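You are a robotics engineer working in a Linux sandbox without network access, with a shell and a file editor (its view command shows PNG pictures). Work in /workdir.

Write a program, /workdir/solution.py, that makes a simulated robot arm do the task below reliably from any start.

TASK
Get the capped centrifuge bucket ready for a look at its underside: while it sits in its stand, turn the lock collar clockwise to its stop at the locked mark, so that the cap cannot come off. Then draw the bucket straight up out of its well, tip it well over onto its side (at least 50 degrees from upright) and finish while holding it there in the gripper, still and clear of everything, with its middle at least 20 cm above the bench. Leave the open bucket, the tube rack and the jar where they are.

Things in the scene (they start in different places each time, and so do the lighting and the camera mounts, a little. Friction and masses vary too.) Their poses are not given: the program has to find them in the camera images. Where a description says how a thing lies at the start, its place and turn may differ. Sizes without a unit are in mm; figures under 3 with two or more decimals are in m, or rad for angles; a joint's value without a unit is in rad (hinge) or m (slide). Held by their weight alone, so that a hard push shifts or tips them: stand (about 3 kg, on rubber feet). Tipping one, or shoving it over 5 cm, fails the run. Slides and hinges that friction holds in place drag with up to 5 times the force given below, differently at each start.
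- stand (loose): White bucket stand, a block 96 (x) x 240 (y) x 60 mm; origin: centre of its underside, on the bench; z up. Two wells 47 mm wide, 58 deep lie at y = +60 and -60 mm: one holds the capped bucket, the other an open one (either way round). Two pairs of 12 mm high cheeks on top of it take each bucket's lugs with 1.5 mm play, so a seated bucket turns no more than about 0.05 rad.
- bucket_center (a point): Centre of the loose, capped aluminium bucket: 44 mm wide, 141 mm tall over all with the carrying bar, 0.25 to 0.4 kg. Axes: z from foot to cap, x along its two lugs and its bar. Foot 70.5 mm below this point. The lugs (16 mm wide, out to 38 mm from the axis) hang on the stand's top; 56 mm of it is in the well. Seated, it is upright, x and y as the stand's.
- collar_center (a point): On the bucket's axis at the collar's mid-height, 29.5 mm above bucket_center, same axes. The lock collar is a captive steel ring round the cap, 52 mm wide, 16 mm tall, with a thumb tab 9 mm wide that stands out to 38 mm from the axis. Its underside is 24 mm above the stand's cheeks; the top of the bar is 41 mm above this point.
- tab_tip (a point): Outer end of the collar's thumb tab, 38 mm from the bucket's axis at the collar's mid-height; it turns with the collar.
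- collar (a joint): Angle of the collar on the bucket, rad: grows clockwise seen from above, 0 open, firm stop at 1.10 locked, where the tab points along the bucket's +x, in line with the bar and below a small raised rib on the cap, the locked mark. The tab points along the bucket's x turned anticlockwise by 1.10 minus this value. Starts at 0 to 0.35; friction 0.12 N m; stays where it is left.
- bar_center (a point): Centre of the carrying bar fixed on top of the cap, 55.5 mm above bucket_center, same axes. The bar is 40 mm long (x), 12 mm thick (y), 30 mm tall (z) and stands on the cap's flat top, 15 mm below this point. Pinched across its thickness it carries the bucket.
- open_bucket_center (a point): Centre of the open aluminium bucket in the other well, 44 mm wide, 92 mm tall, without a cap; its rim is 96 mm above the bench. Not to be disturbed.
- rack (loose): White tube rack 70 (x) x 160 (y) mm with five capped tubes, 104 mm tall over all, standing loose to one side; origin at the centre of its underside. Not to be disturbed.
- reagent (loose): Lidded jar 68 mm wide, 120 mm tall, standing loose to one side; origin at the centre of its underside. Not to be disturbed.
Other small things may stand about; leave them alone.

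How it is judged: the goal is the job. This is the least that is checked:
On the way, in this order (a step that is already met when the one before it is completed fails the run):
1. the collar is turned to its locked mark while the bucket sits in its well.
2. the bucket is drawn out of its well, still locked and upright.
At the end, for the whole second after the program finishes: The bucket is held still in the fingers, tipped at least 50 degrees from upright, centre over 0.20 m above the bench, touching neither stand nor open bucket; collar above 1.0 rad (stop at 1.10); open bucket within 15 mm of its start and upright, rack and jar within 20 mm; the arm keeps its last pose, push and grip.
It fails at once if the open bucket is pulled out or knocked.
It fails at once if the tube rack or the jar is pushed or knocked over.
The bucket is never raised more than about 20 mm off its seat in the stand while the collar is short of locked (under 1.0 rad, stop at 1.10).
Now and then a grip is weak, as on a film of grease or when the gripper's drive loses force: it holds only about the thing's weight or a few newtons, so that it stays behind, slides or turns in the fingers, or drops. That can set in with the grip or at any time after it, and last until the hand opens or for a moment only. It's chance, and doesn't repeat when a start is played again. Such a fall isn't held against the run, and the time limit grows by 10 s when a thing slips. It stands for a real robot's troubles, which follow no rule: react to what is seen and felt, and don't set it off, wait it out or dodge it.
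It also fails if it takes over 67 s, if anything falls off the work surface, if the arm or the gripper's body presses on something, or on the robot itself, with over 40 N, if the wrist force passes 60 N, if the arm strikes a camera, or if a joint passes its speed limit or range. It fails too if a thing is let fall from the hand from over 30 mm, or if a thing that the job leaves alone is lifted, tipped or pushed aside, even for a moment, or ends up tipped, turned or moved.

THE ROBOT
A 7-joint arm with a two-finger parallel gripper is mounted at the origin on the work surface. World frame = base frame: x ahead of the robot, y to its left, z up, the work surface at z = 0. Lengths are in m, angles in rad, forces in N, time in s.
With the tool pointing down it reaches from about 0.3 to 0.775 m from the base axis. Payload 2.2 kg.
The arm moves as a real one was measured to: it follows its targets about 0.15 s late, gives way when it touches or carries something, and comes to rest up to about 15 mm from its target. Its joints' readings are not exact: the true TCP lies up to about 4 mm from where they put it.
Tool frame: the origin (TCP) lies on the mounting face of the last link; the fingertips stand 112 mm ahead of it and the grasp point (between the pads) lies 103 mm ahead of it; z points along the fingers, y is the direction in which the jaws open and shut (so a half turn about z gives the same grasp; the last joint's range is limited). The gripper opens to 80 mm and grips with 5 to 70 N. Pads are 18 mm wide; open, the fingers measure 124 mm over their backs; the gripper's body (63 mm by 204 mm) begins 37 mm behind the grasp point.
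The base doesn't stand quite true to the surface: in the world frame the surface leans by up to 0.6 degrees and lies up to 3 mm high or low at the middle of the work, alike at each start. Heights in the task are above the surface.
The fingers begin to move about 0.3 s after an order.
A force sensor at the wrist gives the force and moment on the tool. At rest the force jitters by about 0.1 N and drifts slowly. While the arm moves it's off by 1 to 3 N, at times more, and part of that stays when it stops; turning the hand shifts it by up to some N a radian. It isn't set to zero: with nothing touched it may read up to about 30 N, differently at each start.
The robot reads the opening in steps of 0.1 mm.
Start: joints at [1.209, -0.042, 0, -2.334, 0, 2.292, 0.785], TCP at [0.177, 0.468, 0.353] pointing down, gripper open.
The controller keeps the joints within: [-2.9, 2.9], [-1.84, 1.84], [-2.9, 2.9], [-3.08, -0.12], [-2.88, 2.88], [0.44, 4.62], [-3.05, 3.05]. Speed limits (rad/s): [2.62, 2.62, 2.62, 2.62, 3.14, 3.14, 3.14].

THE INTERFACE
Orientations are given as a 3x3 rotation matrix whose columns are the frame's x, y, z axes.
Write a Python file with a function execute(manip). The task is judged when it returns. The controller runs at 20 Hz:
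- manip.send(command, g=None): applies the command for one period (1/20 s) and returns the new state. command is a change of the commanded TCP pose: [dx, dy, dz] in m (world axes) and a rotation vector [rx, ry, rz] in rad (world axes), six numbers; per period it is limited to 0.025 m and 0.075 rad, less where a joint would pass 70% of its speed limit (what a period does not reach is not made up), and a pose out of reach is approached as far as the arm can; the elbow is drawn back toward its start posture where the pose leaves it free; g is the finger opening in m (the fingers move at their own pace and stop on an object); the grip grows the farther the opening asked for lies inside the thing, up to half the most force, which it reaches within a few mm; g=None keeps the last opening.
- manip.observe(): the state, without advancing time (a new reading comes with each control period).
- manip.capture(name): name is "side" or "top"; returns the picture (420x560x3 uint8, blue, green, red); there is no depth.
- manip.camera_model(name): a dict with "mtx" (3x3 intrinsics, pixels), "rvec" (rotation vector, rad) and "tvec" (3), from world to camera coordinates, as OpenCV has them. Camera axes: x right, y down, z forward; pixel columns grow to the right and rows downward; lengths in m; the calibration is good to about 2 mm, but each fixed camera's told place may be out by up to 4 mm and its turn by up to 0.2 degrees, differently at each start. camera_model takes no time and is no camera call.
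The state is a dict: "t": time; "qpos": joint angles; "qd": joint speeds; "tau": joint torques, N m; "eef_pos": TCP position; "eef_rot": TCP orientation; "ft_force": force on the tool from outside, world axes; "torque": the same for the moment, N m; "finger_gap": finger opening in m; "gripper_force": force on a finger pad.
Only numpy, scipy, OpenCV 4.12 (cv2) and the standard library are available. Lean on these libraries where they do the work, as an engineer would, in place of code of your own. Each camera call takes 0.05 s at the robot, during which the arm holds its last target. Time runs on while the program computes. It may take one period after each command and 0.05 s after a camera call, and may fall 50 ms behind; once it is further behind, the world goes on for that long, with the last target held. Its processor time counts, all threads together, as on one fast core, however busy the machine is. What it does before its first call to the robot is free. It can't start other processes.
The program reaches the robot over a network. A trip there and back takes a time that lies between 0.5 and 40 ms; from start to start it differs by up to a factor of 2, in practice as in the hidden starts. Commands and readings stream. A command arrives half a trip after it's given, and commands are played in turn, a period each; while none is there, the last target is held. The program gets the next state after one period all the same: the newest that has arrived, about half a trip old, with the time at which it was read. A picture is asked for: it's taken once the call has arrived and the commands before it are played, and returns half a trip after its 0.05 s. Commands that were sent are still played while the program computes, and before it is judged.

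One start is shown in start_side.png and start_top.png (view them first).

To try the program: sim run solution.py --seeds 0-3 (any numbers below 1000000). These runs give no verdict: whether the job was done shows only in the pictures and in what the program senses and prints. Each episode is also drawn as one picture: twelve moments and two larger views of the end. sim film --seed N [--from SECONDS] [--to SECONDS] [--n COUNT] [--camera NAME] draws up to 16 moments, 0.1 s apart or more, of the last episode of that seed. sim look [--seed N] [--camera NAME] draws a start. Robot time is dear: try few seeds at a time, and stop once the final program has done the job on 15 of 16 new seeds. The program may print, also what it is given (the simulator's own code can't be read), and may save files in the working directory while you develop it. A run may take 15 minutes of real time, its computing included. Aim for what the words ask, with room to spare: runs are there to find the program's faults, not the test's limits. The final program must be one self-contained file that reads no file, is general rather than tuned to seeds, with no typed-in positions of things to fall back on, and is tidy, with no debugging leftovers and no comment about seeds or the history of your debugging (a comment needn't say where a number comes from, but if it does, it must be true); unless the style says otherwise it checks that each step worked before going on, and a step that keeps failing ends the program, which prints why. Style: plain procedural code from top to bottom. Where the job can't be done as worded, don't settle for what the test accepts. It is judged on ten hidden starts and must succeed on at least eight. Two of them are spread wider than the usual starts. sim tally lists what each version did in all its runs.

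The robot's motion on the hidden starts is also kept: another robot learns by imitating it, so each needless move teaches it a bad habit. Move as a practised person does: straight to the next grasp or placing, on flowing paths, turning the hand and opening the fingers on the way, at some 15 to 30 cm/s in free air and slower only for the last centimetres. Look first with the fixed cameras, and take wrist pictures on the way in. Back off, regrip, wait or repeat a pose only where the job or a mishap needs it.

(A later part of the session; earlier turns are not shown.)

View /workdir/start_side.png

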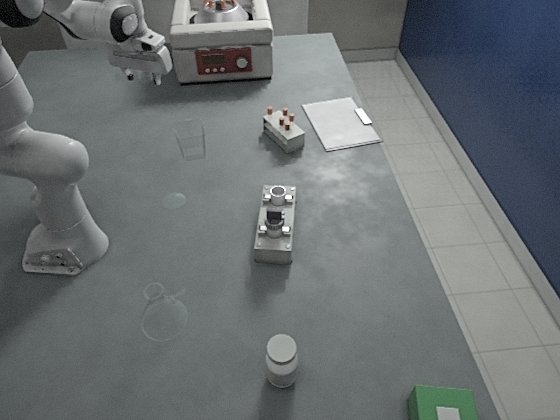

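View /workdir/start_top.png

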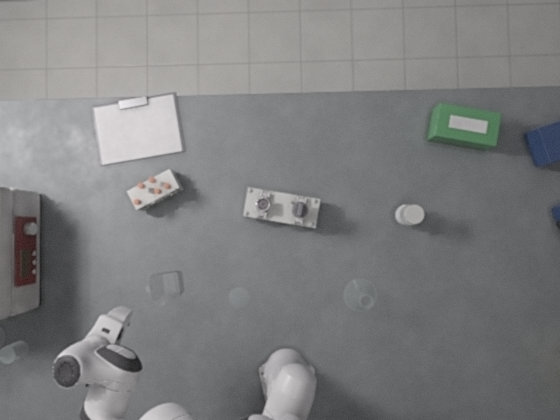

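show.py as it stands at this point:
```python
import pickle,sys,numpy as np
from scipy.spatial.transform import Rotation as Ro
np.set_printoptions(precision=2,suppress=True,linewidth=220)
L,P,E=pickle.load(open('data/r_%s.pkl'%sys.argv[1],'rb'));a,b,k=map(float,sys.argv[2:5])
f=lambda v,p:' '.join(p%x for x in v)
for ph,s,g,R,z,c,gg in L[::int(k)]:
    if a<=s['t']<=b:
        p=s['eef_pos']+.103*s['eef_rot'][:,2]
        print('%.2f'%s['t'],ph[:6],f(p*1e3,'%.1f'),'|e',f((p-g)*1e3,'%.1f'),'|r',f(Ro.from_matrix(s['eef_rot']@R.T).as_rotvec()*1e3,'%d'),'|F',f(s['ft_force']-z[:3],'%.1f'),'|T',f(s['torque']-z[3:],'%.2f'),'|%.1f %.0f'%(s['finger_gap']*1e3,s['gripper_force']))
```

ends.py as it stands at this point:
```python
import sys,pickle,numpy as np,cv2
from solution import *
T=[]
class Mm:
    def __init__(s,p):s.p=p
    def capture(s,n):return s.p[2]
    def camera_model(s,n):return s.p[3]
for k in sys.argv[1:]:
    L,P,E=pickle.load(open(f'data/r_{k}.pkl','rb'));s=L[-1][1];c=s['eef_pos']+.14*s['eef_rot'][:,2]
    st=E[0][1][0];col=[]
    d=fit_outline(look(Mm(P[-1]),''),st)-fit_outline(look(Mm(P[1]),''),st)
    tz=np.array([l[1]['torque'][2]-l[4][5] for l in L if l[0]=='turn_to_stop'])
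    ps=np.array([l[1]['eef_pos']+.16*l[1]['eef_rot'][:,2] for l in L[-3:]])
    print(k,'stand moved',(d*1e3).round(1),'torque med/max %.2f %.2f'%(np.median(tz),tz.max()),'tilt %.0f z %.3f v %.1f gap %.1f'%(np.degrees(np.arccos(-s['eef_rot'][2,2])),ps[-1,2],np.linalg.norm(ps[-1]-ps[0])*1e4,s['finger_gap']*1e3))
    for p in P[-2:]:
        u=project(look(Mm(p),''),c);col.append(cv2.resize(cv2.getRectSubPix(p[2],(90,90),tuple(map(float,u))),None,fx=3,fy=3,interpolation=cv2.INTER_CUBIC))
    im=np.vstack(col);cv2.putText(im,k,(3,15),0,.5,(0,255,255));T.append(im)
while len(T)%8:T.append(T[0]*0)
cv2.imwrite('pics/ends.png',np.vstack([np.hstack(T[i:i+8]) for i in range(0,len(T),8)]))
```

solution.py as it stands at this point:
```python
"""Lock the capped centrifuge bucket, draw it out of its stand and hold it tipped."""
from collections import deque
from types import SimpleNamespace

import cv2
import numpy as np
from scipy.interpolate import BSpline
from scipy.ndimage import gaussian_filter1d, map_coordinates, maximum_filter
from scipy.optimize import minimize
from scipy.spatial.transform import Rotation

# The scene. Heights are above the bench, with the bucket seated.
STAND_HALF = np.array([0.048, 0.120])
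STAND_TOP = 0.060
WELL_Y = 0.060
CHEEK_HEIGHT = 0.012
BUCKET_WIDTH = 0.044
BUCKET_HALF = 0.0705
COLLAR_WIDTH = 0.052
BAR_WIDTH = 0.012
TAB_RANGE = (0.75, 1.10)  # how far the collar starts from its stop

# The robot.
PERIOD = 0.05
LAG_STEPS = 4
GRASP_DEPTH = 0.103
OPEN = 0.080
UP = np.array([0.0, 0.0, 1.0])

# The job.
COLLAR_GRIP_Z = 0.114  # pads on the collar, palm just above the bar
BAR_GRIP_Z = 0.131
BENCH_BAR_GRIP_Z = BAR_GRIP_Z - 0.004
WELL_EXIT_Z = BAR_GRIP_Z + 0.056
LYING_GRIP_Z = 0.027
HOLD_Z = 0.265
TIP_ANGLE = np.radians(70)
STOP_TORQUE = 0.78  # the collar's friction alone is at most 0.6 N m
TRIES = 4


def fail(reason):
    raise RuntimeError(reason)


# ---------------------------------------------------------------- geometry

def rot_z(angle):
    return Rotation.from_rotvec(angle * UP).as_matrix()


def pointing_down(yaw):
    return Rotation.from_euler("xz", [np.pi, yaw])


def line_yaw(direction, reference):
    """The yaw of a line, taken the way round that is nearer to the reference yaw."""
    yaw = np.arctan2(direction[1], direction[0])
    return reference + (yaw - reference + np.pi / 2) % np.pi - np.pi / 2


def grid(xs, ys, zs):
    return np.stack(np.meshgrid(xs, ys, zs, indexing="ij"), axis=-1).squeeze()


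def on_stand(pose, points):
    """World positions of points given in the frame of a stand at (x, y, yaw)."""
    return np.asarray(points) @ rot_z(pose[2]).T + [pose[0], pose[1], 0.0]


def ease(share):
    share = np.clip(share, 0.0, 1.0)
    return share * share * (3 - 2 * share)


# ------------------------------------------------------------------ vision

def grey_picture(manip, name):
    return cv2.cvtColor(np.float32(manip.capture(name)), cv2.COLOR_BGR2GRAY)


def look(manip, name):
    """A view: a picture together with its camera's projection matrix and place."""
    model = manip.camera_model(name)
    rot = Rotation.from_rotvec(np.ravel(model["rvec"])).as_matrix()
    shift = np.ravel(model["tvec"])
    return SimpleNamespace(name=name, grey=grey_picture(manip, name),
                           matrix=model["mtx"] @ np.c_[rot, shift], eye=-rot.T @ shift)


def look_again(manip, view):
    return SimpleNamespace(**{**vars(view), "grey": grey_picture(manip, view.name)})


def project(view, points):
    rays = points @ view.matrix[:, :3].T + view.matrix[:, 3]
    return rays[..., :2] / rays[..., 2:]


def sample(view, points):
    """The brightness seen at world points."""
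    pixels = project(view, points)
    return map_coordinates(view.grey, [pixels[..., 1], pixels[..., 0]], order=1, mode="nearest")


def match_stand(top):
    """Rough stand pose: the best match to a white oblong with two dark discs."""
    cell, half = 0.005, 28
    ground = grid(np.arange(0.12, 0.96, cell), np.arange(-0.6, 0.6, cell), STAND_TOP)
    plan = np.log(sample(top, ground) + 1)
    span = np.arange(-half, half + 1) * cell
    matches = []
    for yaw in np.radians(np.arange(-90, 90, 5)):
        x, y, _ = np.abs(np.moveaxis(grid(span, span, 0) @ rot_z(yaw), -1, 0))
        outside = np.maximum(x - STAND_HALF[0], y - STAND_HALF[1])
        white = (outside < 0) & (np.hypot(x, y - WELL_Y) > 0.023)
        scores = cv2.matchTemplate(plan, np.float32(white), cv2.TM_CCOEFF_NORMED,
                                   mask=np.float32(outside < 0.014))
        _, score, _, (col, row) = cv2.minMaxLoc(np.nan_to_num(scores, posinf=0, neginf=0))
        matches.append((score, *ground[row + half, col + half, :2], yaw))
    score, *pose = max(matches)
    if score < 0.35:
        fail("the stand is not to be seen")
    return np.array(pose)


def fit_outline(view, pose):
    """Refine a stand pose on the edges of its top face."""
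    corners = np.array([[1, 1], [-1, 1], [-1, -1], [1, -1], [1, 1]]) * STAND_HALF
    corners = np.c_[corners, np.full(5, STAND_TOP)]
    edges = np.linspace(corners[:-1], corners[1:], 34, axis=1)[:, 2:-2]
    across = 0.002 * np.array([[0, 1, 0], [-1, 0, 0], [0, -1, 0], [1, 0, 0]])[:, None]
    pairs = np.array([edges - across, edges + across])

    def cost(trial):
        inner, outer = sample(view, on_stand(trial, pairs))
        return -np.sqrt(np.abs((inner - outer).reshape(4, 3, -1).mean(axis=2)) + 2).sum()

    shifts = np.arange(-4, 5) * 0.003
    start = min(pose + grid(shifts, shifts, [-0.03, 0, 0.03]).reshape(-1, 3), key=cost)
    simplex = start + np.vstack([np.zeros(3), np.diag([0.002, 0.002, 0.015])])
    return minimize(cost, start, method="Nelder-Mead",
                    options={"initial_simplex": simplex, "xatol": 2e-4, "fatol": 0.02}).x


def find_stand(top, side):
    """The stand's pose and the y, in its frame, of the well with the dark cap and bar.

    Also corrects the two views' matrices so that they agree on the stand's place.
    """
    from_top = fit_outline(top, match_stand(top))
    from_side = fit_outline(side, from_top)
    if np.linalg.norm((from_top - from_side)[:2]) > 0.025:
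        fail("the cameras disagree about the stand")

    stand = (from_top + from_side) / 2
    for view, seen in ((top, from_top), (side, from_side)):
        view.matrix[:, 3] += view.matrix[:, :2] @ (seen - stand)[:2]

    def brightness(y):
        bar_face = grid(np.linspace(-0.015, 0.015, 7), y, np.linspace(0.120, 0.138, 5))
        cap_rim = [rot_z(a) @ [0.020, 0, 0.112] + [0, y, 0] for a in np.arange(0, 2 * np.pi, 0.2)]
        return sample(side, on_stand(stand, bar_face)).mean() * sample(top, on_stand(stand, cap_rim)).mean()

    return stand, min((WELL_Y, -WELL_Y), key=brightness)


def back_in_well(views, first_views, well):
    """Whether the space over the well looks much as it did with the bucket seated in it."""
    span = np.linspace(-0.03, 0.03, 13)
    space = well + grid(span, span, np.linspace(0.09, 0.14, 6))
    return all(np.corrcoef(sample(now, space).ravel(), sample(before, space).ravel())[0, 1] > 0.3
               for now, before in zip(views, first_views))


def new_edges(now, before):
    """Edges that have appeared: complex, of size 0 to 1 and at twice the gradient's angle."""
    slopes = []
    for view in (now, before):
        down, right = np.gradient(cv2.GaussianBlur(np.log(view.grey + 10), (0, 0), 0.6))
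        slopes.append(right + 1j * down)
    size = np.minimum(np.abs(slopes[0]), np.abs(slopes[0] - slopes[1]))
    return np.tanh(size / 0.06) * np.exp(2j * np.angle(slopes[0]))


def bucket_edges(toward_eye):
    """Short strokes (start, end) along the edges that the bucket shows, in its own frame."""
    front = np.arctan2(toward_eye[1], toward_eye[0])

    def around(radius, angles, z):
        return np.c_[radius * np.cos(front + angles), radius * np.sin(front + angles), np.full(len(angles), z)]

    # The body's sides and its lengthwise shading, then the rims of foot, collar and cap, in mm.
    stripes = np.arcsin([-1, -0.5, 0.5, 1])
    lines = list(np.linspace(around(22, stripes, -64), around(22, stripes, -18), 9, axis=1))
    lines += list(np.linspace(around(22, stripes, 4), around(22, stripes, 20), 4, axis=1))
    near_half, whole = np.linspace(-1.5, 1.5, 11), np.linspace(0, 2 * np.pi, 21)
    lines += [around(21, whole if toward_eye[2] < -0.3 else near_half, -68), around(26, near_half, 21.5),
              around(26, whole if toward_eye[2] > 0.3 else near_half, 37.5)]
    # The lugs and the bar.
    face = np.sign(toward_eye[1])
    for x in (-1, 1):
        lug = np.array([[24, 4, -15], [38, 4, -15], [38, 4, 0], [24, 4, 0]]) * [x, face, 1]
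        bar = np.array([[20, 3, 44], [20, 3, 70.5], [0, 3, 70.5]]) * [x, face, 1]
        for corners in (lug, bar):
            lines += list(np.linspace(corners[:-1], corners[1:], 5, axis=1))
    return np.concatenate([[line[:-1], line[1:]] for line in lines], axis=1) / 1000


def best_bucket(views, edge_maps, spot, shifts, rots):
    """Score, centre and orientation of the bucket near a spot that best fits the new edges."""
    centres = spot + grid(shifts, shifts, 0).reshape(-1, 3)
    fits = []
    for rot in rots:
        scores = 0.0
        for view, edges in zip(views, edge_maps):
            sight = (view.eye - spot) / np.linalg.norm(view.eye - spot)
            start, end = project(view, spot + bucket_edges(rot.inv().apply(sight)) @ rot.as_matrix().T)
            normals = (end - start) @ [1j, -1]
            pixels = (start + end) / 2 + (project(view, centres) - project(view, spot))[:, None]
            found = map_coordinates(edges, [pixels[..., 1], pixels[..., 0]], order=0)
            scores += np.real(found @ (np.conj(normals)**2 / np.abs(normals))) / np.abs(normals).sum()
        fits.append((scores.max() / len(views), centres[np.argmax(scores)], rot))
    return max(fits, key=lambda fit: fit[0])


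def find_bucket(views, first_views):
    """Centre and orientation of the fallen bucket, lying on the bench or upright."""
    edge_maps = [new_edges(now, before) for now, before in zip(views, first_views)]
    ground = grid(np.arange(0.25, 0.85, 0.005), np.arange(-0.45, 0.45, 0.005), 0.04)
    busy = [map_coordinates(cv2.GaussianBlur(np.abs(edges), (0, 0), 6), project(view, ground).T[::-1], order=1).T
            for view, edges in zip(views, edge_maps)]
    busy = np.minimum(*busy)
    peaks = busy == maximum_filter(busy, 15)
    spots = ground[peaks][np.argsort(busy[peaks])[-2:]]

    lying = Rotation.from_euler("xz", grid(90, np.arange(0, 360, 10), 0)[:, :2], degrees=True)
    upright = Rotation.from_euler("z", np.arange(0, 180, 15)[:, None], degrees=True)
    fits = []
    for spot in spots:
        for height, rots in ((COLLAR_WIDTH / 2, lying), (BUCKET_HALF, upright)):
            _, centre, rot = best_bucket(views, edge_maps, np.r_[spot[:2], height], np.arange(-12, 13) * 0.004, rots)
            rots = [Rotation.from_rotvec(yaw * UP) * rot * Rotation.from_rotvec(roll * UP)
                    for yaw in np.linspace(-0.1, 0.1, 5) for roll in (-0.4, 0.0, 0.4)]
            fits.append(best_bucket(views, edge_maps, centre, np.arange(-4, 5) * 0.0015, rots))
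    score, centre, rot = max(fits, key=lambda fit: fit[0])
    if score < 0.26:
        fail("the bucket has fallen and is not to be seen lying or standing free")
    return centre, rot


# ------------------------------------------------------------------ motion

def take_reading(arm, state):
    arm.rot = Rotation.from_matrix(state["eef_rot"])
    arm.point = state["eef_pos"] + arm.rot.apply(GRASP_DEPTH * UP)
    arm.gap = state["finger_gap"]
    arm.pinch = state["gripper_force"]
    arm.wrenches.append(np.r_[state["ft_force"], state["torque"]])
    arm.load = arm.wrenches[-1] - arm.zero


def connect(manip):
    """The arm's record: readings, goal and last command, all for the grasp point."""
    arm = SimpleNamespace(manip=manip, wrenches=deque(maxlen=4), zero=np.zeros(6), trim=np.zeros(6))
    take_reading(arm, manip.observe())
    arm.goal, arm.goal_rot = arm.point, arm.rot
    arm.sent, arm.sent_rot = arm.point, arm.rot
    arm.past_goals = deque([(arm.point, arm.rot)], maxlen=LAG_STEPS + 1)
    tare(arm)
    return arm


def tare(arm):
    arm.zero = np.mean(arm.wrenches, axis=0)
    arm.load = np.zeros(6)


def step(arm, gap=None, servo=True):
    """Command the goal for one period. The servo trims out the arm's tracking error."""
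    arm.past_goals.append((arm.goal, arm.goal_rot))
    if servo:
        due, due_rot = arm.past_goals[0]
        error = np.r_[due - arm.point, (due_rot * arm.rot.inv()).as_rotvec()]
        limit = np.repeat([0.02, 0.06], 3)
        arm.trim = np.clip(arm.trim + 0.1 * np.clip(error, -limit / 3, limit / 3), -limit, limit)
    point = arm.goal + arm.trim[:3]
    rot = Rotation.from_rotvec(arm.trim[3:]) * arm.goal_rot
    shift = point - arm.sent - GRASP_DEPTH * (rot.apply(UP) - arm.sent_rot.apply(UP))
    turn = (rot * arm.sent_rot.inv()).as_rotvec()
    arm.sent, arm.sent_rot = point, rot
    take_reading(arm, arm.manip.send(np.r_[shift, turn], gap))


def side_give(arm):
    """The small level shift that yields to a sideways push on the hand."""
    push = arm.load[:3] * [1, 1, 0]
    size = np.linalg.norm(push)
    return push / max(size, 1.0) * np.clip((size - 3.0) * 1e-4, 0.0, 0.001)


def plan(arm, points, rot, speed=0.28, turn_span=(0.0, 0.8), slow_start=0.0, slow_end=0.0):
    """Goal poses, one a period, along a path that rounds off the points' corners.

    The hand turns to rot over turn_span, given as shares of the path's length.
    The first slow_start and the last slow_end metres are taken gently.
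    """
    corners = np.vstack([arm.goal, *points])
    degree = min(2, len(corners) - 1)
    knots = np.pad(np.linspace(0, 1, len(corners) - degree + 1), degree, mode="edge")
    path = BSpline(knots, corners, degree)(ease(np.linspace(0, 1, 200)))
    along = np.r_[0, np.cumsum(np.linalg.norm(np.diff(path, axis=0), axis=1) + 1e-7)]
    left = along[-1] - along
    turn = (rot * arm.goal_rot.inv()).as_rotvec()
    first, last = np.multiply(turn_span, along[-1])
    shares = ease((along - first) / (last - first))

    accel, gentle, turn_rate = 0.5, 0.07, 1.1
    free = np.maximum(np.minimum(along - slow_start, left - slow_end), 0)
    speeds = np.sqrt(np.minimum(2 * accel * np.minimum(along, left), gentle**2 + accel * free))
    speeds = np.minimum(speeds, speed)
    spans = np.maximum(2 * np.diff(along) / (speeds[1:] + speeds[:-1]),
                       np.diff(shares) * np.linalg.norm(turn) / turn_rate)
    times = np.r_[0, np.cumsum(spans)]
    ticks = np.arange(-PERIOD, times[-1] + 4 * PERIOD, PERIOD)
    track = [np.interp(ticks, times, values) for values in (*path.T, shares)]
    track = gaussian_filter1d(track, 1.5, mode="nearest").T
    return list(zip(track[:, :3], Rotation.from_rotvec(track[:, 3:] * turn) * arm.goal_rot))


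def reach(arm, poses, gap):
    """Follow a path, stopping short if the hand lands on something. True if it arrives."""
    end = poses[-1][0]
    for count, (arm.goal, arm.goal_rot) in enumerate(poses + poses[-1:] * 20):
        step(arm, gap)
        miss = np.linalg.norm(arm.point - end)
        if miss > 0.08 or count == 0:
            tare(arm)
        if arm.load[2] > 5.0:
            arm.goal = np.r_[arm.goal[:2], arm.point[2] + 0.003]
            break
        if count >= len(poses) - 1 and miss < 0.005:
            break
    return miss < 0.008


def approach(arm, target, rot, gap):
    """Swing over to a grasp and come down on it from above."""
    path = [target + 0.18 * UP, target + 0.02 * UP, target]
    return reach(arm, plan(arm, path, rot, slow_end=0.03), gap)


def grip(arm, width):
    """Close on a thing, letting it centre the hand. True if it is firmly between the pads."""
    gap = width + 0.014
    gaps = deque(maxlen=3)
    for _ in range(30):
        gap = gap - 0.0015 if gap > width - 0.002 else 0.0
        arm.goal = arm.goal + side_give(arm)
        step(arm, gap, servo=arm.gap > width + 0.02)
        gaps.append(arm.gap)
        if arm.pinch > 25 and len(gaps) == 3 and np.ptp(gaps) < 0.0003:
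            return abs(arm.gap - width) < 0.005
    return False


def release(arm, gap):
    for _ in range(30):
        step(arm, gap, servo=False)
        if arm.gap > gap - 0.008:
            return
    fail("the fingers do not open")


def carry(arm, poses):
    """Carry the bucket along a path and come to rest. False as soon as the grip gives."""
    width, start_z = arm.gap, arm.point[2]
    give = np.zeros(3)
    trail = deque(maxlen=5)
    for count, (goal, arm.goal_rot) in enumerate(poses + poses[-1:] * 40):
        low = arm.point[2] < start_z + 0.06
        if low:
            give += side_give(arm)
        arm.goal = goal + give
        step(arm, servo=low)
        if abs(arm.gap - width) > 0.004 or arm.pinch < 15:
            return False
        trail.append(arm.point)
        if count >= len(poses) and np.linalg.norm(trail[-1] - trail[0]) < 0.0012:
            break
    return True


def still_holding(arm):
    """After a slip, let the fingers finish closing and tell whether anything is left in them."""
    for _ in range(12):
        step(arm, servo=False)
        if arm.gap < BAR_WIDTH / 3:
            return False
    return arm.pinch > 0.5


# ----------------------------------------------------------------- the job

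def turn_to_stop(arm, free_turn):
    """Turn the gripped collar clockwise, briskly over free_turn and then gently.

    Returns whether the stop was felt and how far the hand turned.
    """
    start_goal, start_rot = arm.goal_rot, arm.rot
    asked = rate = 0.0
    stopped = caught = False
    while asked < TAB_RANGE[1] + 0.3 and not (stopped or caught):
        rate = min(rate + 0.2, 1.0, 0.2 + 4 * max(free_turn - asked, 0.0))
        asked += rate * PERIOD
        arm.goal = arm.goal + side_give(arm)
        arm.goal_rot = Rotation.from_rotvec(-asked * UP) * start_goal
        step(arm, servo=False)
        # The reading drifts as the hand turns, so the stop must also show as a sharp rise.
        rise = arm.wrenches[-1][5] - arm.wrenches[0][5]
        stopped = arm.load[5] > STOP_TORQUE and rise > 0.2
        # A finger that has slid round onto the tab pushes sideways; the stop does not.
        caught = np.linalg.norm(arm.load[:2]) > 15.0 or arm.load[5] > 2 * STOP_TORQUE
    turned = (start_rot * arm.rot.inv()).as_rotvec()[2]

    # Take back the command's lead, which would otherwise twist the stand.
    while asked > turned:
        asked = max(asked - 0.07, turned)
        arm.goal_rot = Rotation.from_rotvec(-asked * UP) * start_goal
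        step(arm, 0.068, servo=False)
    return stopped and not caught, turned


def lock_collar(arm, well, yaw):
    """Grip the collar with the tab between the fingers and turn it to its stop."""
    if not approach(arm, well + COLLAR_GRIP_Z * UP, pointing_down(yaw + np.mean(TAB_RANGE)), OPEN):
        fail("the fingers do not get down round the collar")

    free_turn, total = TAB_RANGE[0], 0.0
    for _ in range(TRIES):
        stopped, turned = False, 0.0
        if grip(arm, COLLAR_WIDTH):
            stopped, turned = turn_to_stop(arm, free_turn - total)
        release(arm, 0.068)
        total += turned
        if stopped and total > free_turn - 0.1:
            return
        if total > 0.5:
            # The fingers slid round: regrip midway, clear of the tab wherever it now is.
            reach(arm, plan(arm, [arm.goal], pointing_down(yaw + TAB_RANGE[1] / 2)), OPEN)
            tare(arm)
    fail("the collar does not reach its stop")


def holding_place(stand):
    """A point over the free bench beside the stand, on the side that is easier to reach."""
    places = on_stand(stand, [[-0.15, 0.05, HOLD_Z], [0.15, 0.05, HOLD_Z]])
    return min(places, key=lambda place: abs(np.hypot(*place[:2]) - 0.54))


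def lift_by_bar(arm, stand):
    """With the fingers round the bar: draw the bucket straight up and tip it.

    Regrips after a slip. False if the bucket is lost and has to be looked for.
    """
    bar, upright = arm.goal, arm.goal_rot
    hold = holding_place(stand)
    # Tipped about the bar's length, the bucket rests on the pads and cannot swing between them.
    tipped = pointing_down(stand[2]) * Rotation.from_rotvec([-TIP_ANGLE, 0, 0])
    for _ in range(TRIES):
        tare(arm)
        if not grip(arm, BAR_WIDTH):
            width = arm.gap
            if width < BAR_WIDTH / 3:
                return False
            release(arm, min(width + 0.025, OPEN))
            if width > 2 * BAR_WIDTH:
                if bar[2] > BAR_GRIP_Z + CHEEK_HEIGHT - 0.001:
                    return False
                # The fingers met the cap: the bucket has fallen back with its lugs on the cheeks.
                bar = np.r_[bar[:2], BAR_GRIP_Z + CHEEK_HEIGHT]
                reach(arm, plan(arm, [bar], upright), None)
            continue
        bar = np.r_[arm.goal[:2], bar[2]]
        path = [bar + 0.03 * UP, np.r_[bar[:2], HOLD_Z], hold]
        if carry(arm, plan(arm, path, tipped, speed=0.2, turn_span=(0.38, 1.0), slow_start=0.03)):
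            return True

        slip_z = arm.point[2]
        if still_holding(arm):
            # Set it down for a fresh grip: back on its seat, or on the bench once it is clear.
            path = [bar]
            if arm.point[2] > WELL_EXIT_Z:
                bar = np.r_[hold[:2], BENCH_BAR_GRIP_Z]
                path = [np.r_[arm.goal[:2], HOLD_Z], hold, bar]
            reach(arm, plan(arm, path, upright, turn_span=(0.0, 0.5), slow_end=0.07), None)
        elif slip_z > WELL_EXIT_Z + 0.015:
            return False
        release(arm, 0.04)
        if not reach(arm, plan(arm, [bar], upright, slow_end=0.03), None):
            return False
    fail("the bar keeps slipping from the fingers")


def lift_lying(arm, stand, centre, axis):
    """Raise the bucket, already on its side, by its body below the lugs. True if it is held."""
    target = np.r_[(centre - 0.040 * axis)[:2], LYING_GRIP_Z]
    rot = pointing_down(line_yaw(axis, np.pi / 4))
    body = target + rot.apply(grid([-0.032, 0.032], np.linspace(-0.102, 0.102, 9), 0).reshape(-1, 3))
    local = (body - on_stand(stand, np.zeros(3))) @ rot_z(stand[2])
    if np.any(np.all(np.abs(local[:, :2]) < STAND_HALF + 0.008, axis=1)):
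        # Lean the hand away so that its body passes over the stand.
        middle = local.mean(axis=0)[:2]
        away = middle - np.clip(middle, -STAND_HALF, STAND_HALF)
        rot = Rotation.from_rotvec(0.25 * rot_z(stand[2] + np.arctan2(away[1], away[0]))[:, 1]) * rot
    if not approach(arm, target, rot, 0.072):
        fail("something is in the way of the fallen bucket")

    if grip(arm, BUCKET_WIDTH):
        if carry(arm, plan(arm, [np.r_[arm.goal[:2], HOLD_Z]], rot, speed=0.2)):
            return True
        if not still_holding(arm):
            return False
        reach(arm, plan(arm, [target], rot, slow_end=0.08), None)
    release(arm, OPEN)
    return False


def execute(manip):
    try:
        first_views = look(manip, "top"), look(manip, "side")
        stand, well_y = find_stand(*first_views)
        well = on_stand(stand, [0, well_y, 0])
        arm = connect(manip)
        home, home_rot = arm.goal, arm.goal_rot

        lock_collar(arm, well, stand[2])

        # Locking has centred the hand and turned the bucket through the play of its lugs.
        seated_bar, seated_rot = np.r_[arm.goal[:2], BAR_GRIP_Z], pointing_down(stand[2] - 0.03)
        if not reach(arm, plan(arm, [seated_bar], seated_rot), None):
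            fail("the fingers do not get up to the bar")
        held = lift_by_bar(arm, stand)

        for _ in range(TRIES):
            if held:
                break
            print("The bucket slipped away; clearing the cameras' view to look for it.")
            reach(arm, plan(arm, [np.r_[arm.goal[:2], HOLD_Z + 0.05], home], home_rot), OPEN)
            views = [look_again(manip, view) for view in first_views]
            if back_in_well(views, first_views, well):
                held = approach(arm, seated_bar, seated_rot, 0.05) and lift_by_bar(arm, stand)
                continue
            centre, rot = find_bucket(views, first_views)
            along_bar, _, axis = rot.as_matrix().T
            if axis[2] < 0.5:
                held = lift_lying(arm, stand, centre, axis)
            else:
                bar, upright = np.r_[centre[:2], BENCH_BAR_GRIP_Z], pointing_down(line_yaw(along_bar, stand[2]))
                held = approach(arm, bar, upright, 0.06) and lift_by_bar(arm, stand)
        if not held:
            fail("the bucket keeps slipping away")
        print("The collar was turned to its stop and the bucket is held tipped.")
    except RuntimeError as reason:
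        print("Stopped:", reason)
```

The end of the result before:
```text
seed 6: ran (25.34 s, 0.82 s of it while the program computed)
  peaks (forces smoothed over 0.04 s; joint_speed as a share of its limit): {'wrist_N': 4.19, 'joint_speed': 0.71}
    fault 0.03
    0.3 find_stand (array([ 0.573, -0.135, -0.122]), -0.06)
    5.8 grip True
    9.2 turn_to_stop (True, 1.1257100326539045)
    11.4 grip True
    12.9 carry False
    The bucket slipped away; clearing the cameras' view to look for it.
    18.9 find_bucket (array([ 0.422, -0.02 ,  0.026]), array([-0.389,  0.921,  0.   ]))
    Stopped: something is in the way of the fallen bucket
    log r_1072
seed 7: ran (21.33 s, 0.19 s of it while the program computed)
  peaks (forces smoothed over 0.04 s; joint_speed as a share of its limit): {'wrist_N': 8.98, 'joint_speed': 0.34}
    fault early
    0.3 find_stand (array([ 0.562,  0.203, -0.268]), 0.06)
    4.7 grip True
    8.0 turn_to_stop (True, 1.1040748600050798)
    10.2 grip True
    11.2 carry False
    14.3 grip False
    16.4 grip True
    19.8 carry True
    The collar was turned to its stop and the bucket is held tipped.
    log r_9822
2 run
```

```bash
cd /workdir; python3 show.py 1072 20.6 24 3; python3 - <<'E'
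import pickle
L,P,E=pickle.load(open('data/r_1072.pkl','rb'))
for l in L[::3]:
    if l[1]['t']>20.6: print('%.2f'%l[1]['t'],l[1]['qpos'].round(2))
E
```

```text
20.70 reach 312.8 188.8 220.7 |e -19.2 33.7 7.4 |r 20 29 -125 |F -0.4 -0.8 0.2 |T -0.01 0.04 0.03 |72.0 0
20.85 reach 330.3 151.4 215.4 |e -20.2 33.5 8.8 |r 24 22 -113 |F -0.5 -0.0 0.7 |T -0.02 0.04 0.02 |72.0 0
21.00 reach 347.1 114.5 210.5 |e -21.8 33.5 11.6 |r 27 14 -96 |F -0.7 -0.2 -0.2 |T -0.01 0.04 0.02 |72.0 0
21.15 reach 363.1 78.3 205.8 |e -24.0 33.9 16.0 |r 30 4 -73 |F -0.4 0.1 -0.2 |T -0.03 -0.02 0.02 |72.0 0
21.30 reach 377.2 43.7 196.4 |e -27.7 35.4 18.2 |r 35 -3 -44 |F -0.5 0.4 -0.6 |T -0.01 0.09 0.02 |72.0 0
21.45 reach 394.0 8.5 185.4 |e -27.5 33.6 22.4 |r 29 -13 -8 |F 0.4 0.4 1.2 |T 0.01 -0.01 0.03 |72.0 0
21.60 reach 410.6 -26.8 170.4 |e -22.9 22.3 28.7 |r 28 -15 15 |F -0.1 -2.1 -0.0 |T -0.10 -0.03 -0.02 |72.0 0
21.75 reach 423.0 -46.5 152.3 |e -14.3 10.4 37.6 |r 32 -4 29 |F -0.4 -0.7 -0.1 |T -0.06 0.02 -0.01 |72.0 0
21.90 reach 432.2 -46.0 140.5 |e -5.3 11.4 50.3 |r 30 -2 39 |F 0.0 1.4 0.5 |T 0.13 -0.02 0.03 |72.0 0
22.05 reach 437.3 -43.5 129.3 |e -0.3 13.8 58.1 |r 27 -10 43 |F -0.1 -0.5 0.2 |T 0.04 -0.01 0.02 |72.0 0
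22.20 reach 437.8 -45.1 110.2 |e 0.2 12.2 52.8 |r 13 -11 44 |F -0.3 0.2 0.2 |T 0.01 0.02 -0.01 |72.0 0
22.35 reach 436.7 -49.8 88.3 |e -0.9 7.6 41.7 |r -1 2 39 |F -1.0 -0.3 -1.1 |T -0.01 0.05 -0.03 |72.0 0
22.50 reach 437.4 -52.5 72.1 |e -0.1 4.9 35.9 |r -8 8 32 |F 0.1 -0.2 -1.2 |T 0.01 0.02 -0.03 |72.0 0
22.65 reach 438.1 -53.7 60.1 |e 0.5 3.7 31.3 |r -8 6 28 |F -0.1 0.6 -1.0 |T 0.03 0.02 -0.02 |72.0 0
22.80 reach 438.4 -55.8 49.6 |e 0.8 1.5 22.5 |r -5 3 22 |F 0.0 0.5 -1.0 |T 0.05 0.02 -0.01 |72.0 0
22.95 reach 439.2 -59.3 43.9 |e 1.7 -2.0 16.9 |r 0 1 9 |F -0.1 0.0 -1.3 |T 0.01 0.03 -0.05 |72.0 0
23.10 reach 441.6 -60.5 44.0 |e 4.0 -3.1 16.9 |r 0 -2 19 |F -0.2 -0.3 -0.6 |T 0.00 0.05 -0.04 |72.0 0
23.25 reach 444.2 -59.1 44.6 |e 6.6 -1.7 17.6 |r 1 -5 20 |F 0.3 -0.2 -0.6 |T 0.01 -0.01 -0.04 |72.0 0
23.40 reach 443.0 -57.4 43.7 |e 5.5 -0.0 16.7 |r 0 -3 15 |F -0.1 -0.1 -0.7 |T 0.02 0.03 -0.03 |72.0 0
23.55 reach 441.1 -55.9 42.7 |e 3.6 1.4 15.7 |r 0 -1 10 |F -0.0 -0.0 -0.5 |T 0.03 0.04 -0.04 |72.0 0
23.70 reach 439.8 -55.6 41.9 |e 2.3 1.8 14.9 |r -1 0 5 |F 0.1 0.0 -0.6 |T 0.04 0.02 -0.04 |72.0 0
23.85 reach 439.0 -56.5 41.2 |e 1.5 0.9 14.2 |r -2 0 1 |F 0.1 0.1 -0.6 |T 0.03 0.03 -0.03 |72.0 0
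20.70 [ 0.75 -0.44 -0.2  -2.84 -0.31  2.48 -0.  ]
20.85 [ 0.69 -0.45 -0.27 -2.87 -0.39  2.54 -0.15]
21.00 [ 0.62 -0.45 -0.35 -2.9  -0.47  2.6  -0.29]
21.15 [ 0.57 -0.43 -0.43 -2.9  -0.53  2.67 -0.44]
21.30 [ 0.54 -0.39 -0.53 -2.9  -0.56  2.75 -0.59]
21.45 [ 0.53 -0.31 -0.63 -2.87 -0.56  2.84 -0.75]
21.60 [ 0.56 -0.21 -0.74 -2.84 -0.44  2.92 -0.96]
21.75 [ 0.68 -0.1  -0.85 -2.8  -0.15  2.98 -1.23]
21.90 [ 0.76 -0.01 -0.84 -2.77  0.18  3.01 -1.48]
22.05 [ 0.71  0.07 -0.72 -2.74  0.51  3.03 -1.72]
22.20 [ 0.55  0.15 -0.5  -2.7   0.77  3.07 -1.93]
22.35 [ 0.38  0.22 -0.32 -2.66  0.91  3.11 -2.05]
22.50 [ 0.25  0.28 -0.18 -2.63  0.98  3.14 -2.12]
22.65 [ 0.1   0.32 -0.03 -2.61  1.04  3.19 -2.18]
22.80 [-0.05  0.36  0.12 -2.59  1.06  3.24 -2.22]
22.95 [-0.14  0.38  0.19 -2.58  1.05  3.27 -2.22]
23.10 [-0.17  0.39  0.21 -2.58  1.03  3.27 -2.22]
23.25 [-0.17  0.39  0.22 -2.58  0.99  3.27 -2.18]
23.40 [-0.17  0.39  0.22 -2.59  0.94  3.28 -2.13]
23.55 [-0.17  0.39  0.22 -2.6   0.9   3.29 -2.09]
23.70 [-0.17  0.39  0.21 -2.61  0.86  3.29 -2.05]
23.85 [-0.18  0.39  0.21 -2.62  0.82  3.3  -2.01]
```

```bash
cd /workdir; python3 - <<'E'
s=open('solution.py').read()
def rep(a,b):
    global s
    assert a in s,a
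    s=s.replace(a,b)
rep('''        limit = np.repeat([0.02, 0.06], 3)
        arm.trim = np.clip(arm.trim + 0.1 * np.clip(error, -limit / 3, limit / 3), -limit, limit)''','''        limit = np.repeat([0.05, 0.15], 3)
        arm.trim = np.clip(arm.trim + 0.1 * np.clip(error, -limit / 8, limit / 8), -limit, limit)''')
rep("poses[-1:] * 20","poses[-1:] * 40")
rep("def approach(arm, target, rot, gap):","def approach(arm, target, rot, gap, speed=SPEED):")
rep("plan(arm, path, rot, slow_end=0.03)","plan(arm, path, rot, speed, slow_end=0.03)")
rep("speed=0.28","speed=SPEED")
rep("OPEN = 0.080\n","OPEN = 0.080\nSPEED = 0.28\n")
rep("approach(arm, target, rot, 0.072)","approach(arm, target, rot, 0.072, speed=0.18)")
rep("something is in the way of the fallen bucket","the fingers do not get down round the fallen bucket")
open('solution.py','w').write(s)
E
cat solution.py harness.txt fault.txt > dev.py; sim run dev.py --seeds 6 | grep -v -e printed -e drawn
cat solution.py harness.txt > dev.py; sim run dev.py --seeds 10-15 > o.txt; grep -v -e printed -e drawn o.txt;  python3 ends.py 1072 $(grep -o 'r_[0-9]*$' o.txt | cut -c3-)
```

View /workdir/pics/ends.png

```bash
cd /workdir; sed -n '/- motion/,$p' solution.py
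```

```text
seed 6: ran (28.6 s, 0.97 s of it while the program computed)
  peaks (forces smoothed over 0.04 s; joint_speed as a share of its limit): {'wrist_N': 9.89, 'joint_speed': 0.63}
    fault 0.03
    0.3 find_stand (array([ 0.573, -0.135, -0.122]), -0.06)
    5.8 grip True
    9.2 turn_to_stop (True, 1.1252091374665212)
    11.4 grip True
    12.9 carry False
    The bucket slipped away; clearing the cameras' view to look for it.
    19.1 find_bucket (array([0.446, 0.004, 0.026]), array([0., 1., 0.]))
    24.9 grip True
    27.1 carry True
    27.1 lift_lying True
    The collar was turned to its stop and the bucket is held tipped.
    log r_1072
1 run
seed 10: ran (14.32 s, 0.22 s of it while the program computed)
  peaks (forces smoothed over 0.04 s; joint_speed as a share of its limit): {'wrist_N': 5.64, 'joint_speed': 0.32}
    0.4 find_stand (array([ 0.562, -0.126, -0.353]), 0.06)
    5.5 grip True
    7.6 turn_to_stop (True, 0.8558467238713313)
    9.8 grip True
    12.8 carry True
    The collar was turned to its stop and the bucket is held tipped.
    log r_0951
seed 11: ran (15.48 s, 0.22 s of it while the program computed)
  peaks (forces smoothed over 0.04 s; joint_speed as a share of its limit): {'wrist_N': 4.63, 'joint_speed': 0.42}
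    0.4 find_stand (array([ 0.457,  0.073, -0.473]), -0.06)
    5.0 grip True
    8.3 turn_to_stop (True, 1.0934059419519224)
    10.4 grip True
    14.0 carry True
    The collar was turned to its stop and the bucket is held tipped.
    log r_0482
seed 12: ran (13.69 s, 0.22 s of it while the program computed)
  peaks (forces smoothed over 0.04 s; joint_speed as a share of its limit): {'wrist_N': 6.13, 'joint_speed': 0.35}
    0.4 find_stand (array([ 0.573,  0.207, -0.323]), 0.06)
    4.8 grip True
    6.7 turn_to_stop (True, 0.8207077466030737)
    8.8 grip True
    12.2 carry True
    The collar was turned to its stop and the bucket is held tipped.
    log r_1789
seed 13: ran (14.32 s, 0.22 s of it while the program computed)
  peaks (forces smoothed over 0.04 s; joint_speed as a share of its limit): {'wrist_N': 6.18, 'joint_speed': 0.31}
    0.4 find_stand (array([ 0.608,  0.147, -0.24 ]), 0.06)
    5.0 grip True
    7.2 turn_to_stop (True, 0.891539852259109)
    9.4 grip True
    12.8 carry True
    The collar was turned to its stop and the bucket is held tipped.
    log r_7371
seed 14: ran (14.44 s, 0.22 s of it while the program computed)
  peaks (forces smoothed over 0.04 s; joint_speed as a share of its limit): {'wrist_N': 4.8, 'joint_speed': 0.5}
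    0.4 find_stand (array([ 0.479, -0.119,  0.361]), -0.06)
    5.7 grip True
    7.7 turn_to_stop (True, 0.8506954173057052)
    9.8 grip True
    13.0 carry True
    The collar was turned to its stop and the bucket is held tipped.
    log r_4489
seed 15: ran (14.2 s, 0.21 s of it while the program computed)
  peaks (forces smoothed over 0.04 s; joint_speed as a share of its limit): {'wrist_N': 5.31, 'joint_speed': 0.34}
    0.3 find_stand (array([ 0.646,  0.05 , -0.457]), -0.06)
    5.4 grip True
    7.4 turn_to_stop (True, 0.845133649495091)
    9.5 grip True
    12.7 carry True
    The collar was turned to its stop and the bucket is held tipped.
    log r_4149
6 run
1072 stand moved [ 0.1 -0.1 -0.4] torque med/max 0.08 1.12 tilt 15 z 0.214 v 4.2 gap 43.2
0951 stand moved [0.6 0.3 8.2] torque med/max 0.33 1.14 tilt 69 z 0.246 v 2.9 gap 11.9
0482 stand moved [0.1 0.3 0.1] torque med/max 0.13 1.13 tilt 70 z 0.251 v 7.3 gap 12.0
1789 stand moved [-6.4  2.2  3. ] torque med/max 0.51 1.17 tilt 70 z 0.250 v 5.3 gap 11.9
7371 stand moved [-0.   0.2  0.5] torque med/max 0.21 1.22 tilt 69 z 0.251 v 5.9 gap 11.9
4489 stand moved [ 0.   0.  -1.2] torque med/max 0.37 1.20 tilt 67 z 0.246 v 5.9 gap 11.9
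4149 stand moved [-0.  -0.  -0.1] torque med/max 0.12 1.16 tilt 69 z 0.249 v 4.5 gap 11.9
```

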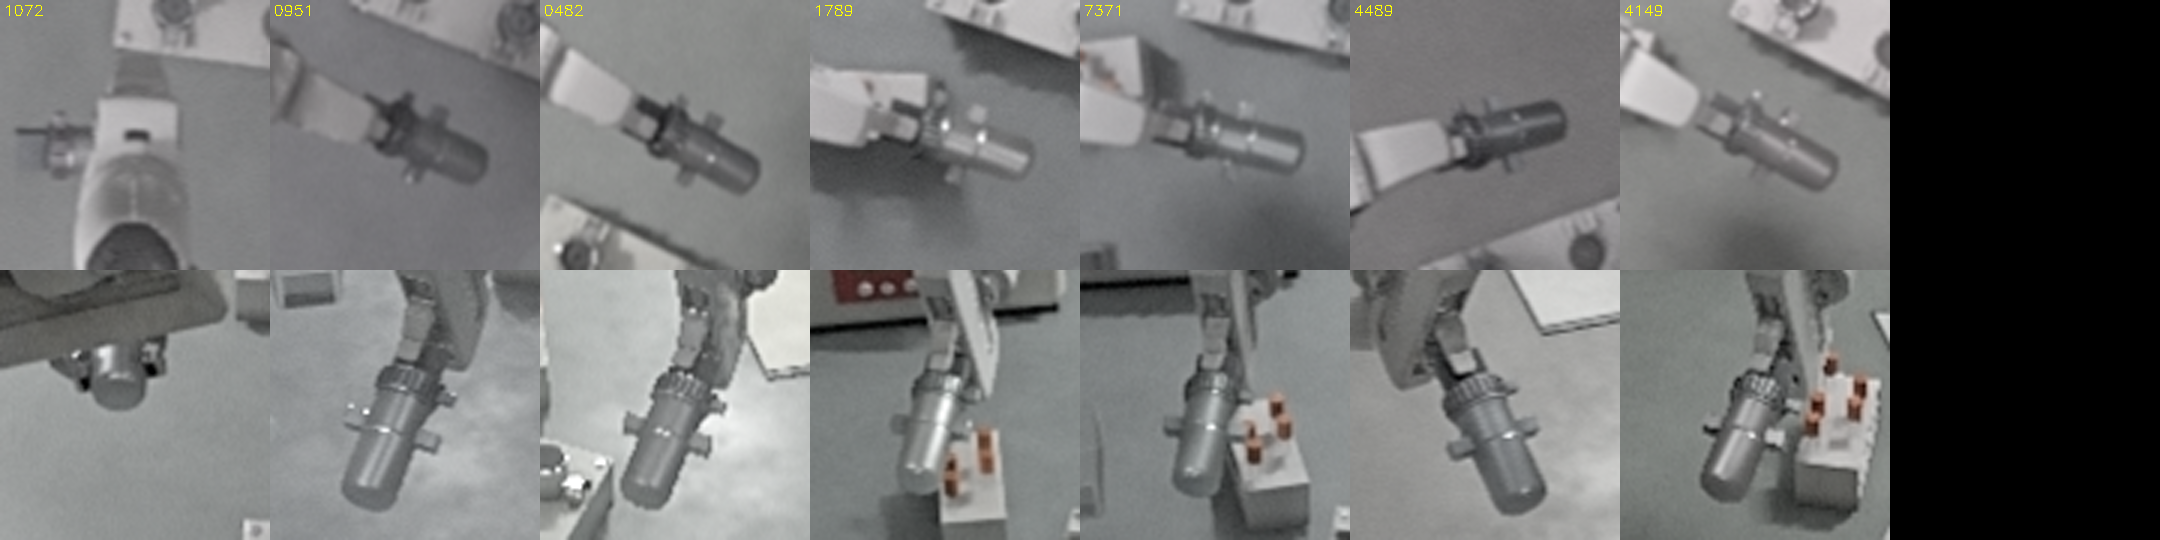

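```text
# ------------------------------------------------------------------ motion

def take_reading(arm, state):
    arm.rot = Rotation.from_matrix(state["eef_rot"])
    arm.point = state["eef_pos"] + arm.rot.apply(GRASP_DEPTH * UP)
    arm.gap = state["finger_gap"]
    arm.pinch = state["gripper_force"]
    arm.wrenches.append(np.r_[state["ft_force"], state["torque"]])
    arm.load = arm.wrenches[-1] - arm.zero


def connect(manip):
    """The arm's record: readings, goal and last command, all for the grasp point."""
    arm = SimpleNamespace(manip=manip, wrenches=deque(maxlen=4), zero=np.zeros(6), trim=np.zeros(6))
    take_reading(arm, manip.observe())
    arm.goal, arm.goal_rot = arm.point, arm.rot
    arm.sent, arm.sent_rot = arm.point, arm.rot
    arm.past_goals = deque([(arm.point, arm.rot)], maxlen=LAG_STEPS + 1)
    tare(arm)
    return arm


def tare(arm):
    arm.zero = np.mean(arm.wrenches, axis=0)
    arm.load = np.zeros(6)


def step(arm, gap=None, servo=True):
    """Command the goal for one period. The servo trims out the arm's tracking error."""
    arm.past_goals.append((arm.goal, arm.goal_rot))
    if servo:
        due, due_rot = arm.past_goals[0]
        error = np.r_[due - arm.point, (due_rot * arm.rot.inv()).as_rotvec()]
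        limit = np.repeat([0.05, 0.15], 3)
        arm.trim = np.clip(arm.trim + 0.1 * np.clip(error, -limit / 8, limit / 8), -limit, limit)
    point = arm.goal + arm.trim[:3]
    rot = Rotation.from_rotvec(arm.trim[3:]) * arm.goal_rot
    shift = point - arm.sent - GRASP_DEPTH * (rot.apply(UP) - arm.sent_rot.apply(UP))
    turn = (rot * arm.sent_rot.inv()).as_rotvec()
    arm.sent, arm.sent_rot = point, rot
    take_reading(arm, arm.manip.send(np.r_[shift, turn], gap))


def side_give(arm):
    """The small level shift that yields to a sideways push on the hand."""
    push = arm.load[:3] * [1, 1, 0]
    size = np.linalg.norm(push)
    return push / max(size, 1.0) * np.clip((size - 3.0) * 1e-4, 0.0, 0.001)


def plan(arm, points, rot, speed=SPEED, turn_span=(0.0, 0.8), slow_start=0.0, slow_end=0.0):
    """Goal poses, one a period, along a path that rounds off the points' corners.

    The hand turns to rot over turn_span, given as shares of the path's length.
    The first slow_start and the last slow_end metres are taken gently.
    """
    corners = np.vstack([arm.goal, *points])
    degree = min(2, len(corners) - 1)
    knots = np.pad(np.linspace(0, 1, len(corners) - degree + 1), degree, mode="edge")
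    path = BSpline(knots, corners, degree)(ease(np.linspace(0, 1, 200)))
    along = np.r_[0, np.cumsum(np.linalg.norm(np.diff(path, axis=0), axis=1) + 1e-7)]
    left = along[-1] - along
    turn = (rot * arm.goal_rot.inv()).as_rotvec()
    first, last = np.multiply(turn_span, along[-1])
    shares = ease((along - first) / (last - first))

    accel, gentle, turn_rate = 0.5, 0.07, 1.1
    free = np.maximum(np.minimum(along - slow_start, left - slow_end), 0)
    speeds = np.sqrt(np.minimum(2 * accel * np.minimum(along, left), gentle**2 + accel * free))
    speeds = np.minimum(speeds, speed)
    spans = np.maximum(2 * np.diff(along) / (speeds[1:] + speeds[:-1]),
                       np.diff(shares) * np.linalg.norm(turn) / turn_rate)
    times = np.r_[0, np.cumsum(spans)]
    ticks = np.arange(-PERIOD, times[-1] + 4 * PERIOD, PERIOD)
    track = [np.interp(ticks, times, values) for values in (*path.T, shares)]
    track = gaussian_filter1d(track, 1.5, mode="nearest").T
    return list(zip(track[:, :3], Rotation.from_rotvec(track[:, 3:] * turn) * arm.goal_rot))


def reach(arm, poses, gap):
    """Follow a path, stopping short if the hand lands on something. True if it arrives."""
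    end = poses[-1][0]
    for count, (arm.goal, arm.goal_rot) in enumerate(poses + poses[-1:] * 40):
        step(arm, gap)
        miss = np.linalg.norm(arm.point - end)
        if miss > 0.08 or count == 0:
            tare(arm)
        if arm.load[2] > 5.0:
            arm.goal = np.r_[arm.goal[:2], arm.point[2] + 0.003]
            break
        if count >= len(poses) - 1 and miss < 0.005:
            break
    return miss < 0.008


def approach(arm, target, rot, gap, speed=SPEED):
    """Swing over to a grasp and come down on it from above."""
    path = [target + 0.18 * UP, target + 0.02 * UP, target]
    return reach(arm, plan(arm, path, rot, speed, slow_end=0.03), gap)


def grip(arm, width):
    """Close on a thing, letting it centre the hand. True if it is firmly between the pads."""
    gap = width + 0.014
    gaps = deque(maxlen=3)
    for _ in range(30):
        gap = gap - 0.0015 if gap > width - 0.002 else 0.0
        arm.goal = arm.goal + side_give(arm)
        step(arm, gap, servo=arm.gap > width + 0.02)
        gaps.append(arm.gap)
        if arm.pinch > 25 and len(gaps) == 3 and np.ptp(gaps) < 0.0003:
            return abs(arm.gap - width) < 0.005
    return False


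def release(arm, gap):
    for _ in range(30):
        step(arm, gap, servo=False)
        if arm.gap > gap - 0.008:
            return
    fail("the fingers do not open")


def carry(arm, poses):
    """Carry the bucket along a path and come to rest. False as soon as the grip gives."""
    width, start_z = arm.gap, arm.point[2]
    give = np.zeros(3)
    trail = deque(maxlen=5)
    for count, (goal, arm.goal_rot) in enumerate(poses + poses[-1:] * 40):
        low = arm.point[2] < start_z + 0.06
        if low:
            give += side_give(arm)
        arm.goal = goal + give
        step(arm, servo=low)
        if abs(arm.gap - width) > 0.004 or arm.pinch < 15:
            return False
        trail.append(arm.point)
        if count >= len(poses) and np.linalg.norm(trail[-1] - trail[0]) < 0.0012:
            break
    return True


def still_holding(arm):
    """After a slip, let the fingers finish closing and tell whether anything is left in them."""
    for _ in range(12):
        step(arm, servo=False)
        if arm.gap < BAR_WIDTH / 3:
            return False
    return arm.pinch > 0.5


# ----------------------------------------------------------------- the job

def turn_to_stop(arm, free_turn):
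    """Turn the gripped collar clockwise, briskly over free_turn and then gently.

    Returns whether the stop was felt and how far the hand turned.
    """
    start_goal, start_rot = arm.goal_rot, arm.rot
    asked = rate = 0.0
    stopped = caught = False
    while asked < TAB_RANGE[1] + 0.3 and not (stopped or caught):
        rate = min(rate + 0.2, 1.0, 0.2 + 4 * max(free_turn - asked, 0.0))
        asked += rate * PERIOD
        arm.goal = arm.goal + side_give(arm)
        arm.goal_rot = Rotation.from_rotvec(-asked * UP) * start_goal
        step(arm, servo=False)
        # The reading drifts as the hand turns, so the stop must also show as a sharp rise.
        rise = arm.wrenches[-1][5] - arm.wrenches[0][5]
        stopped = arm.load[5] > STOP_TORQUE and rise > 0.2
        # A finger that has slid round onto the tab pushes sideways; the stop does not.
        caught = np.linalg.norm(arm.load[:2]) > 15.0 or arm.load[5] > 2 * STOP_TORQUE
    turned = (start_rot * arm.rot.inv()).as_rotvec()[2]

    # Take back the command's lead, which would otherwise twist the stand.
    while asked > turned:
        asked = max(asked - 0.07, turned)
        arm.goal_rot = Rotation.from_rotvec(-asked * UP) * start_goal
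        step(arm, 0.068, servo=False)
    return stopped and not caught, turned


def lock_collar(arm, well, yaw):
    """Grip the collar with the tab between the fingers and turn it to its stop."""
    if not approach(arm, well + COLLAR_GRIP_Z * UP, pointing_down(yaw + np.mean(TAB_RANGE)), OPEN):
        fail("the fingers do not get down round the collar")

    free_turn, total = TAB_RANGE[0], 0.0
    for _ in range(TRIES):
        stopped, turned = False, 0.0
        if grip(arm, COLLAR_WIDTH):
            stopped, turned = turn_to_stop(arm, free_turn - total)
        release(arm, 0.068)
        total += turned
        if stopped and total > free_turn - 0.1:
            return
        if total > 0.5:
            # The fingers slid round: regrip midway, clear of the tab wherever it now is.
            reach(arm, plan(arm, [arm.goal], pointing_down(yaw + TAB_RANGE[1] / 2)), OPEN)
            tare(arm)
    fail("the collar does not reach its stop")


def holding_place(stand):
    """A point over the free bench beside the stand, on the side that is easier to reach."""
    places = on_stand(stand, [[-0.15, 0.05, HOLD_Z], [0.15, 0.05, HOLD_Z]])
    return min(places, key=lambda place: abs(np.hypot(*place[:2]) - 0.54))


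def lift_by_bar(arm, stand):
    """With the fingers round the bar: draw the bucket straight up and tip it.

    Regrips after a slip. False if the bucket is lost and has to be looked for.
    """
    bar, upright = arm.goal, arm.goal_rot
    hold = holding_place(stand)
    # Tipped about the bar's length, the bucket rests on the pads and cannot swing between them.
    tipped = pointing_down(stand[2]) * Rotation.from_rotvec([-TIP_ANGLE, 0, 0])
    for _ in range(TRIES):
        tare(arm)
        if not grip(arm, BAR_WIDTH):
            width = arm.gap
            if width < BAR_WIDTH / 3:
                return False
            release(arm, min(width + 0.025, OPEN))
            if width > 2 * BAR_WIDTH:
                if bar[2] > BAR_GRIP_Z + CHEEK_HEIGHT - 0.001:
                    return False
                # The fingers met the cap: the bucket has fallen back with its lugs on the cheeks.
                bar = np.r_[bar[:2], BAR_GRIP_Z + CHEEK_HEIGHT]
                reach(arm, plan(arm, [bar], upright), None)
            continue
        bar = np.r_[arm.goal[:2], bar[2]]
        path = [bar + 0.03 * UP, np.r_[bar[:2], HOLD_Z], hold]
        if carry(arm, plan(arm, path, tipped, speed=0.2, turn_span=(0.38, 1.0), slow_start=0.03)):
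            return True

        slip_z = arm.point[2]
        if still_holding(arm):
            # Set it down for a fresh grip: back on its seat, or on the bench once it is clear.
            path = [bar]
            if arm.point[2] > WELL_EXIT_Z:
                bar = np.r_[hold[:2], BENCH_BAR_GRIP_Z]
                path = [np.r_[arm.goal[:2], HOLD_Z], hold, bar]
            reach(arm, plan(arm, path, upright, turn_span=(0.0, 0.5), slow_end=0.07), None)
        elif slip_z > WELL_EXIT_Z + 0.015:
            return False
        release(arm, 0.04)
        if not reach(arm, plan(arm, [bar], upright, slow_end=0.03), None):
            return False
    fail("the bar keeps slipping from the fingers")


def lift_lying(arm, stand, centre, axis):
    """Raise the bucket, already on its side, by its body below the lugs. True if it is held."""
    target = np.r_[(centre - 0.040 * axis)[:2], LYING_GRIP_Z]
    rot = pointing_down(line_yaw(axis, np.pi / 4))
    body = target + rot.apply(grid([-0.032, 0.032], np.linspace(-0.102, 0.102, 9), 0).reshape(-1, 3))
    local = (body - on_stand(stand, np.zeros(3))) @ rot_z(stand[2])
    if np.any(np.all(np.abs(local[:, :2]) < STAND_HALF + 0.008, axis=1)):
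        # Lean the hand away so that its body passes over the stand.
        middle = local.mean(axis=0)[:2]
        away = middle - np.clip(middle, -STAND_HALF, STAND_HALF)
        rot = Rotation.from_rotvec(0.25 * rot_z(stand[2] + np.arctan2(away[1], away[0]))[:, 1]) * rot
    if not approach(arm, target, rot, 0.072, speed=0.18):
        fail("the fingers do not get down round the fallen bucket")

    if grip(arm, BUCKET_WIDTH):
        if carry(arm, plan(arm, [np.r_[arm.goal[:2], HOLD_Z]], rot, speed=0.2)):
            return True
        if not still_holding(arm):
            return False
        reach(arm, plan(arm, [target], rot, slow_end=0.08), None)
    release(arm, OPEN)
    return False


def execute(manip):
    try:
        first_views = look(manip, "top"), look(manip, "side")
        stand, well_y = find_stand(*first_views)
        well = on_stand(stand, [0, well_y, 0])
        arm = connect(manip)
        home, home_rot = arm.goal, arm.goal_rot

        lock_collar(arm, well, stand[2])

        # Locking has centred the hand and turned the bucket through the play of its lugs.
        seated_bar, seated_rot = np.r_[arm.goal[:2], BAR_GRIP_Z], pointing_down(stand[2] - 0.03)
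        if not reach(arm, plan(arm, [seated_bar], seated_rot), None):
            fail("the fingers do not get up to the bar")
        held = lift_by_bar(arm, stand)

        for _ in range(TRIES):
            if held:
                break
            print("The bucket slipped away; clearing the cameras' view to look for it.")
            reach(arm, plan(arm, [np.r_[arm.goal[:2], HOLD_Z + 0.05], home], home_rot), OPEN)
            views = [look_again(manip, view) for view in first_views]
            if back_in_well(views, first_views, well):
                held = approach(arm, seated_bar, seated_rot, 0.05) and lift_by_bar(arm, stand)
                continue
            centre, rot = find_bucket(views, first_views)
            along_bar, _, axis = rot.as_matrix().T
            if axis[2] < 0.5:
                held = lift_lying(arm, stand, centre, axis)
            else:
                bar, upright = np.r_[centre[:2], BENCH_BAR_GRIP_Z], pointing_down(line_yaw(along_bar, stand[2]))
                held = approach(arm, bar, upright, 0.06) and lift_by_bar(arm, stand)
        if not held:
            fail("the bucket keeps slipping away")
        print("The collar was turned to its stop and the bucket is held tipped.")
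    except RuntimeError as reason:
        print("Stopped:", reason)
```

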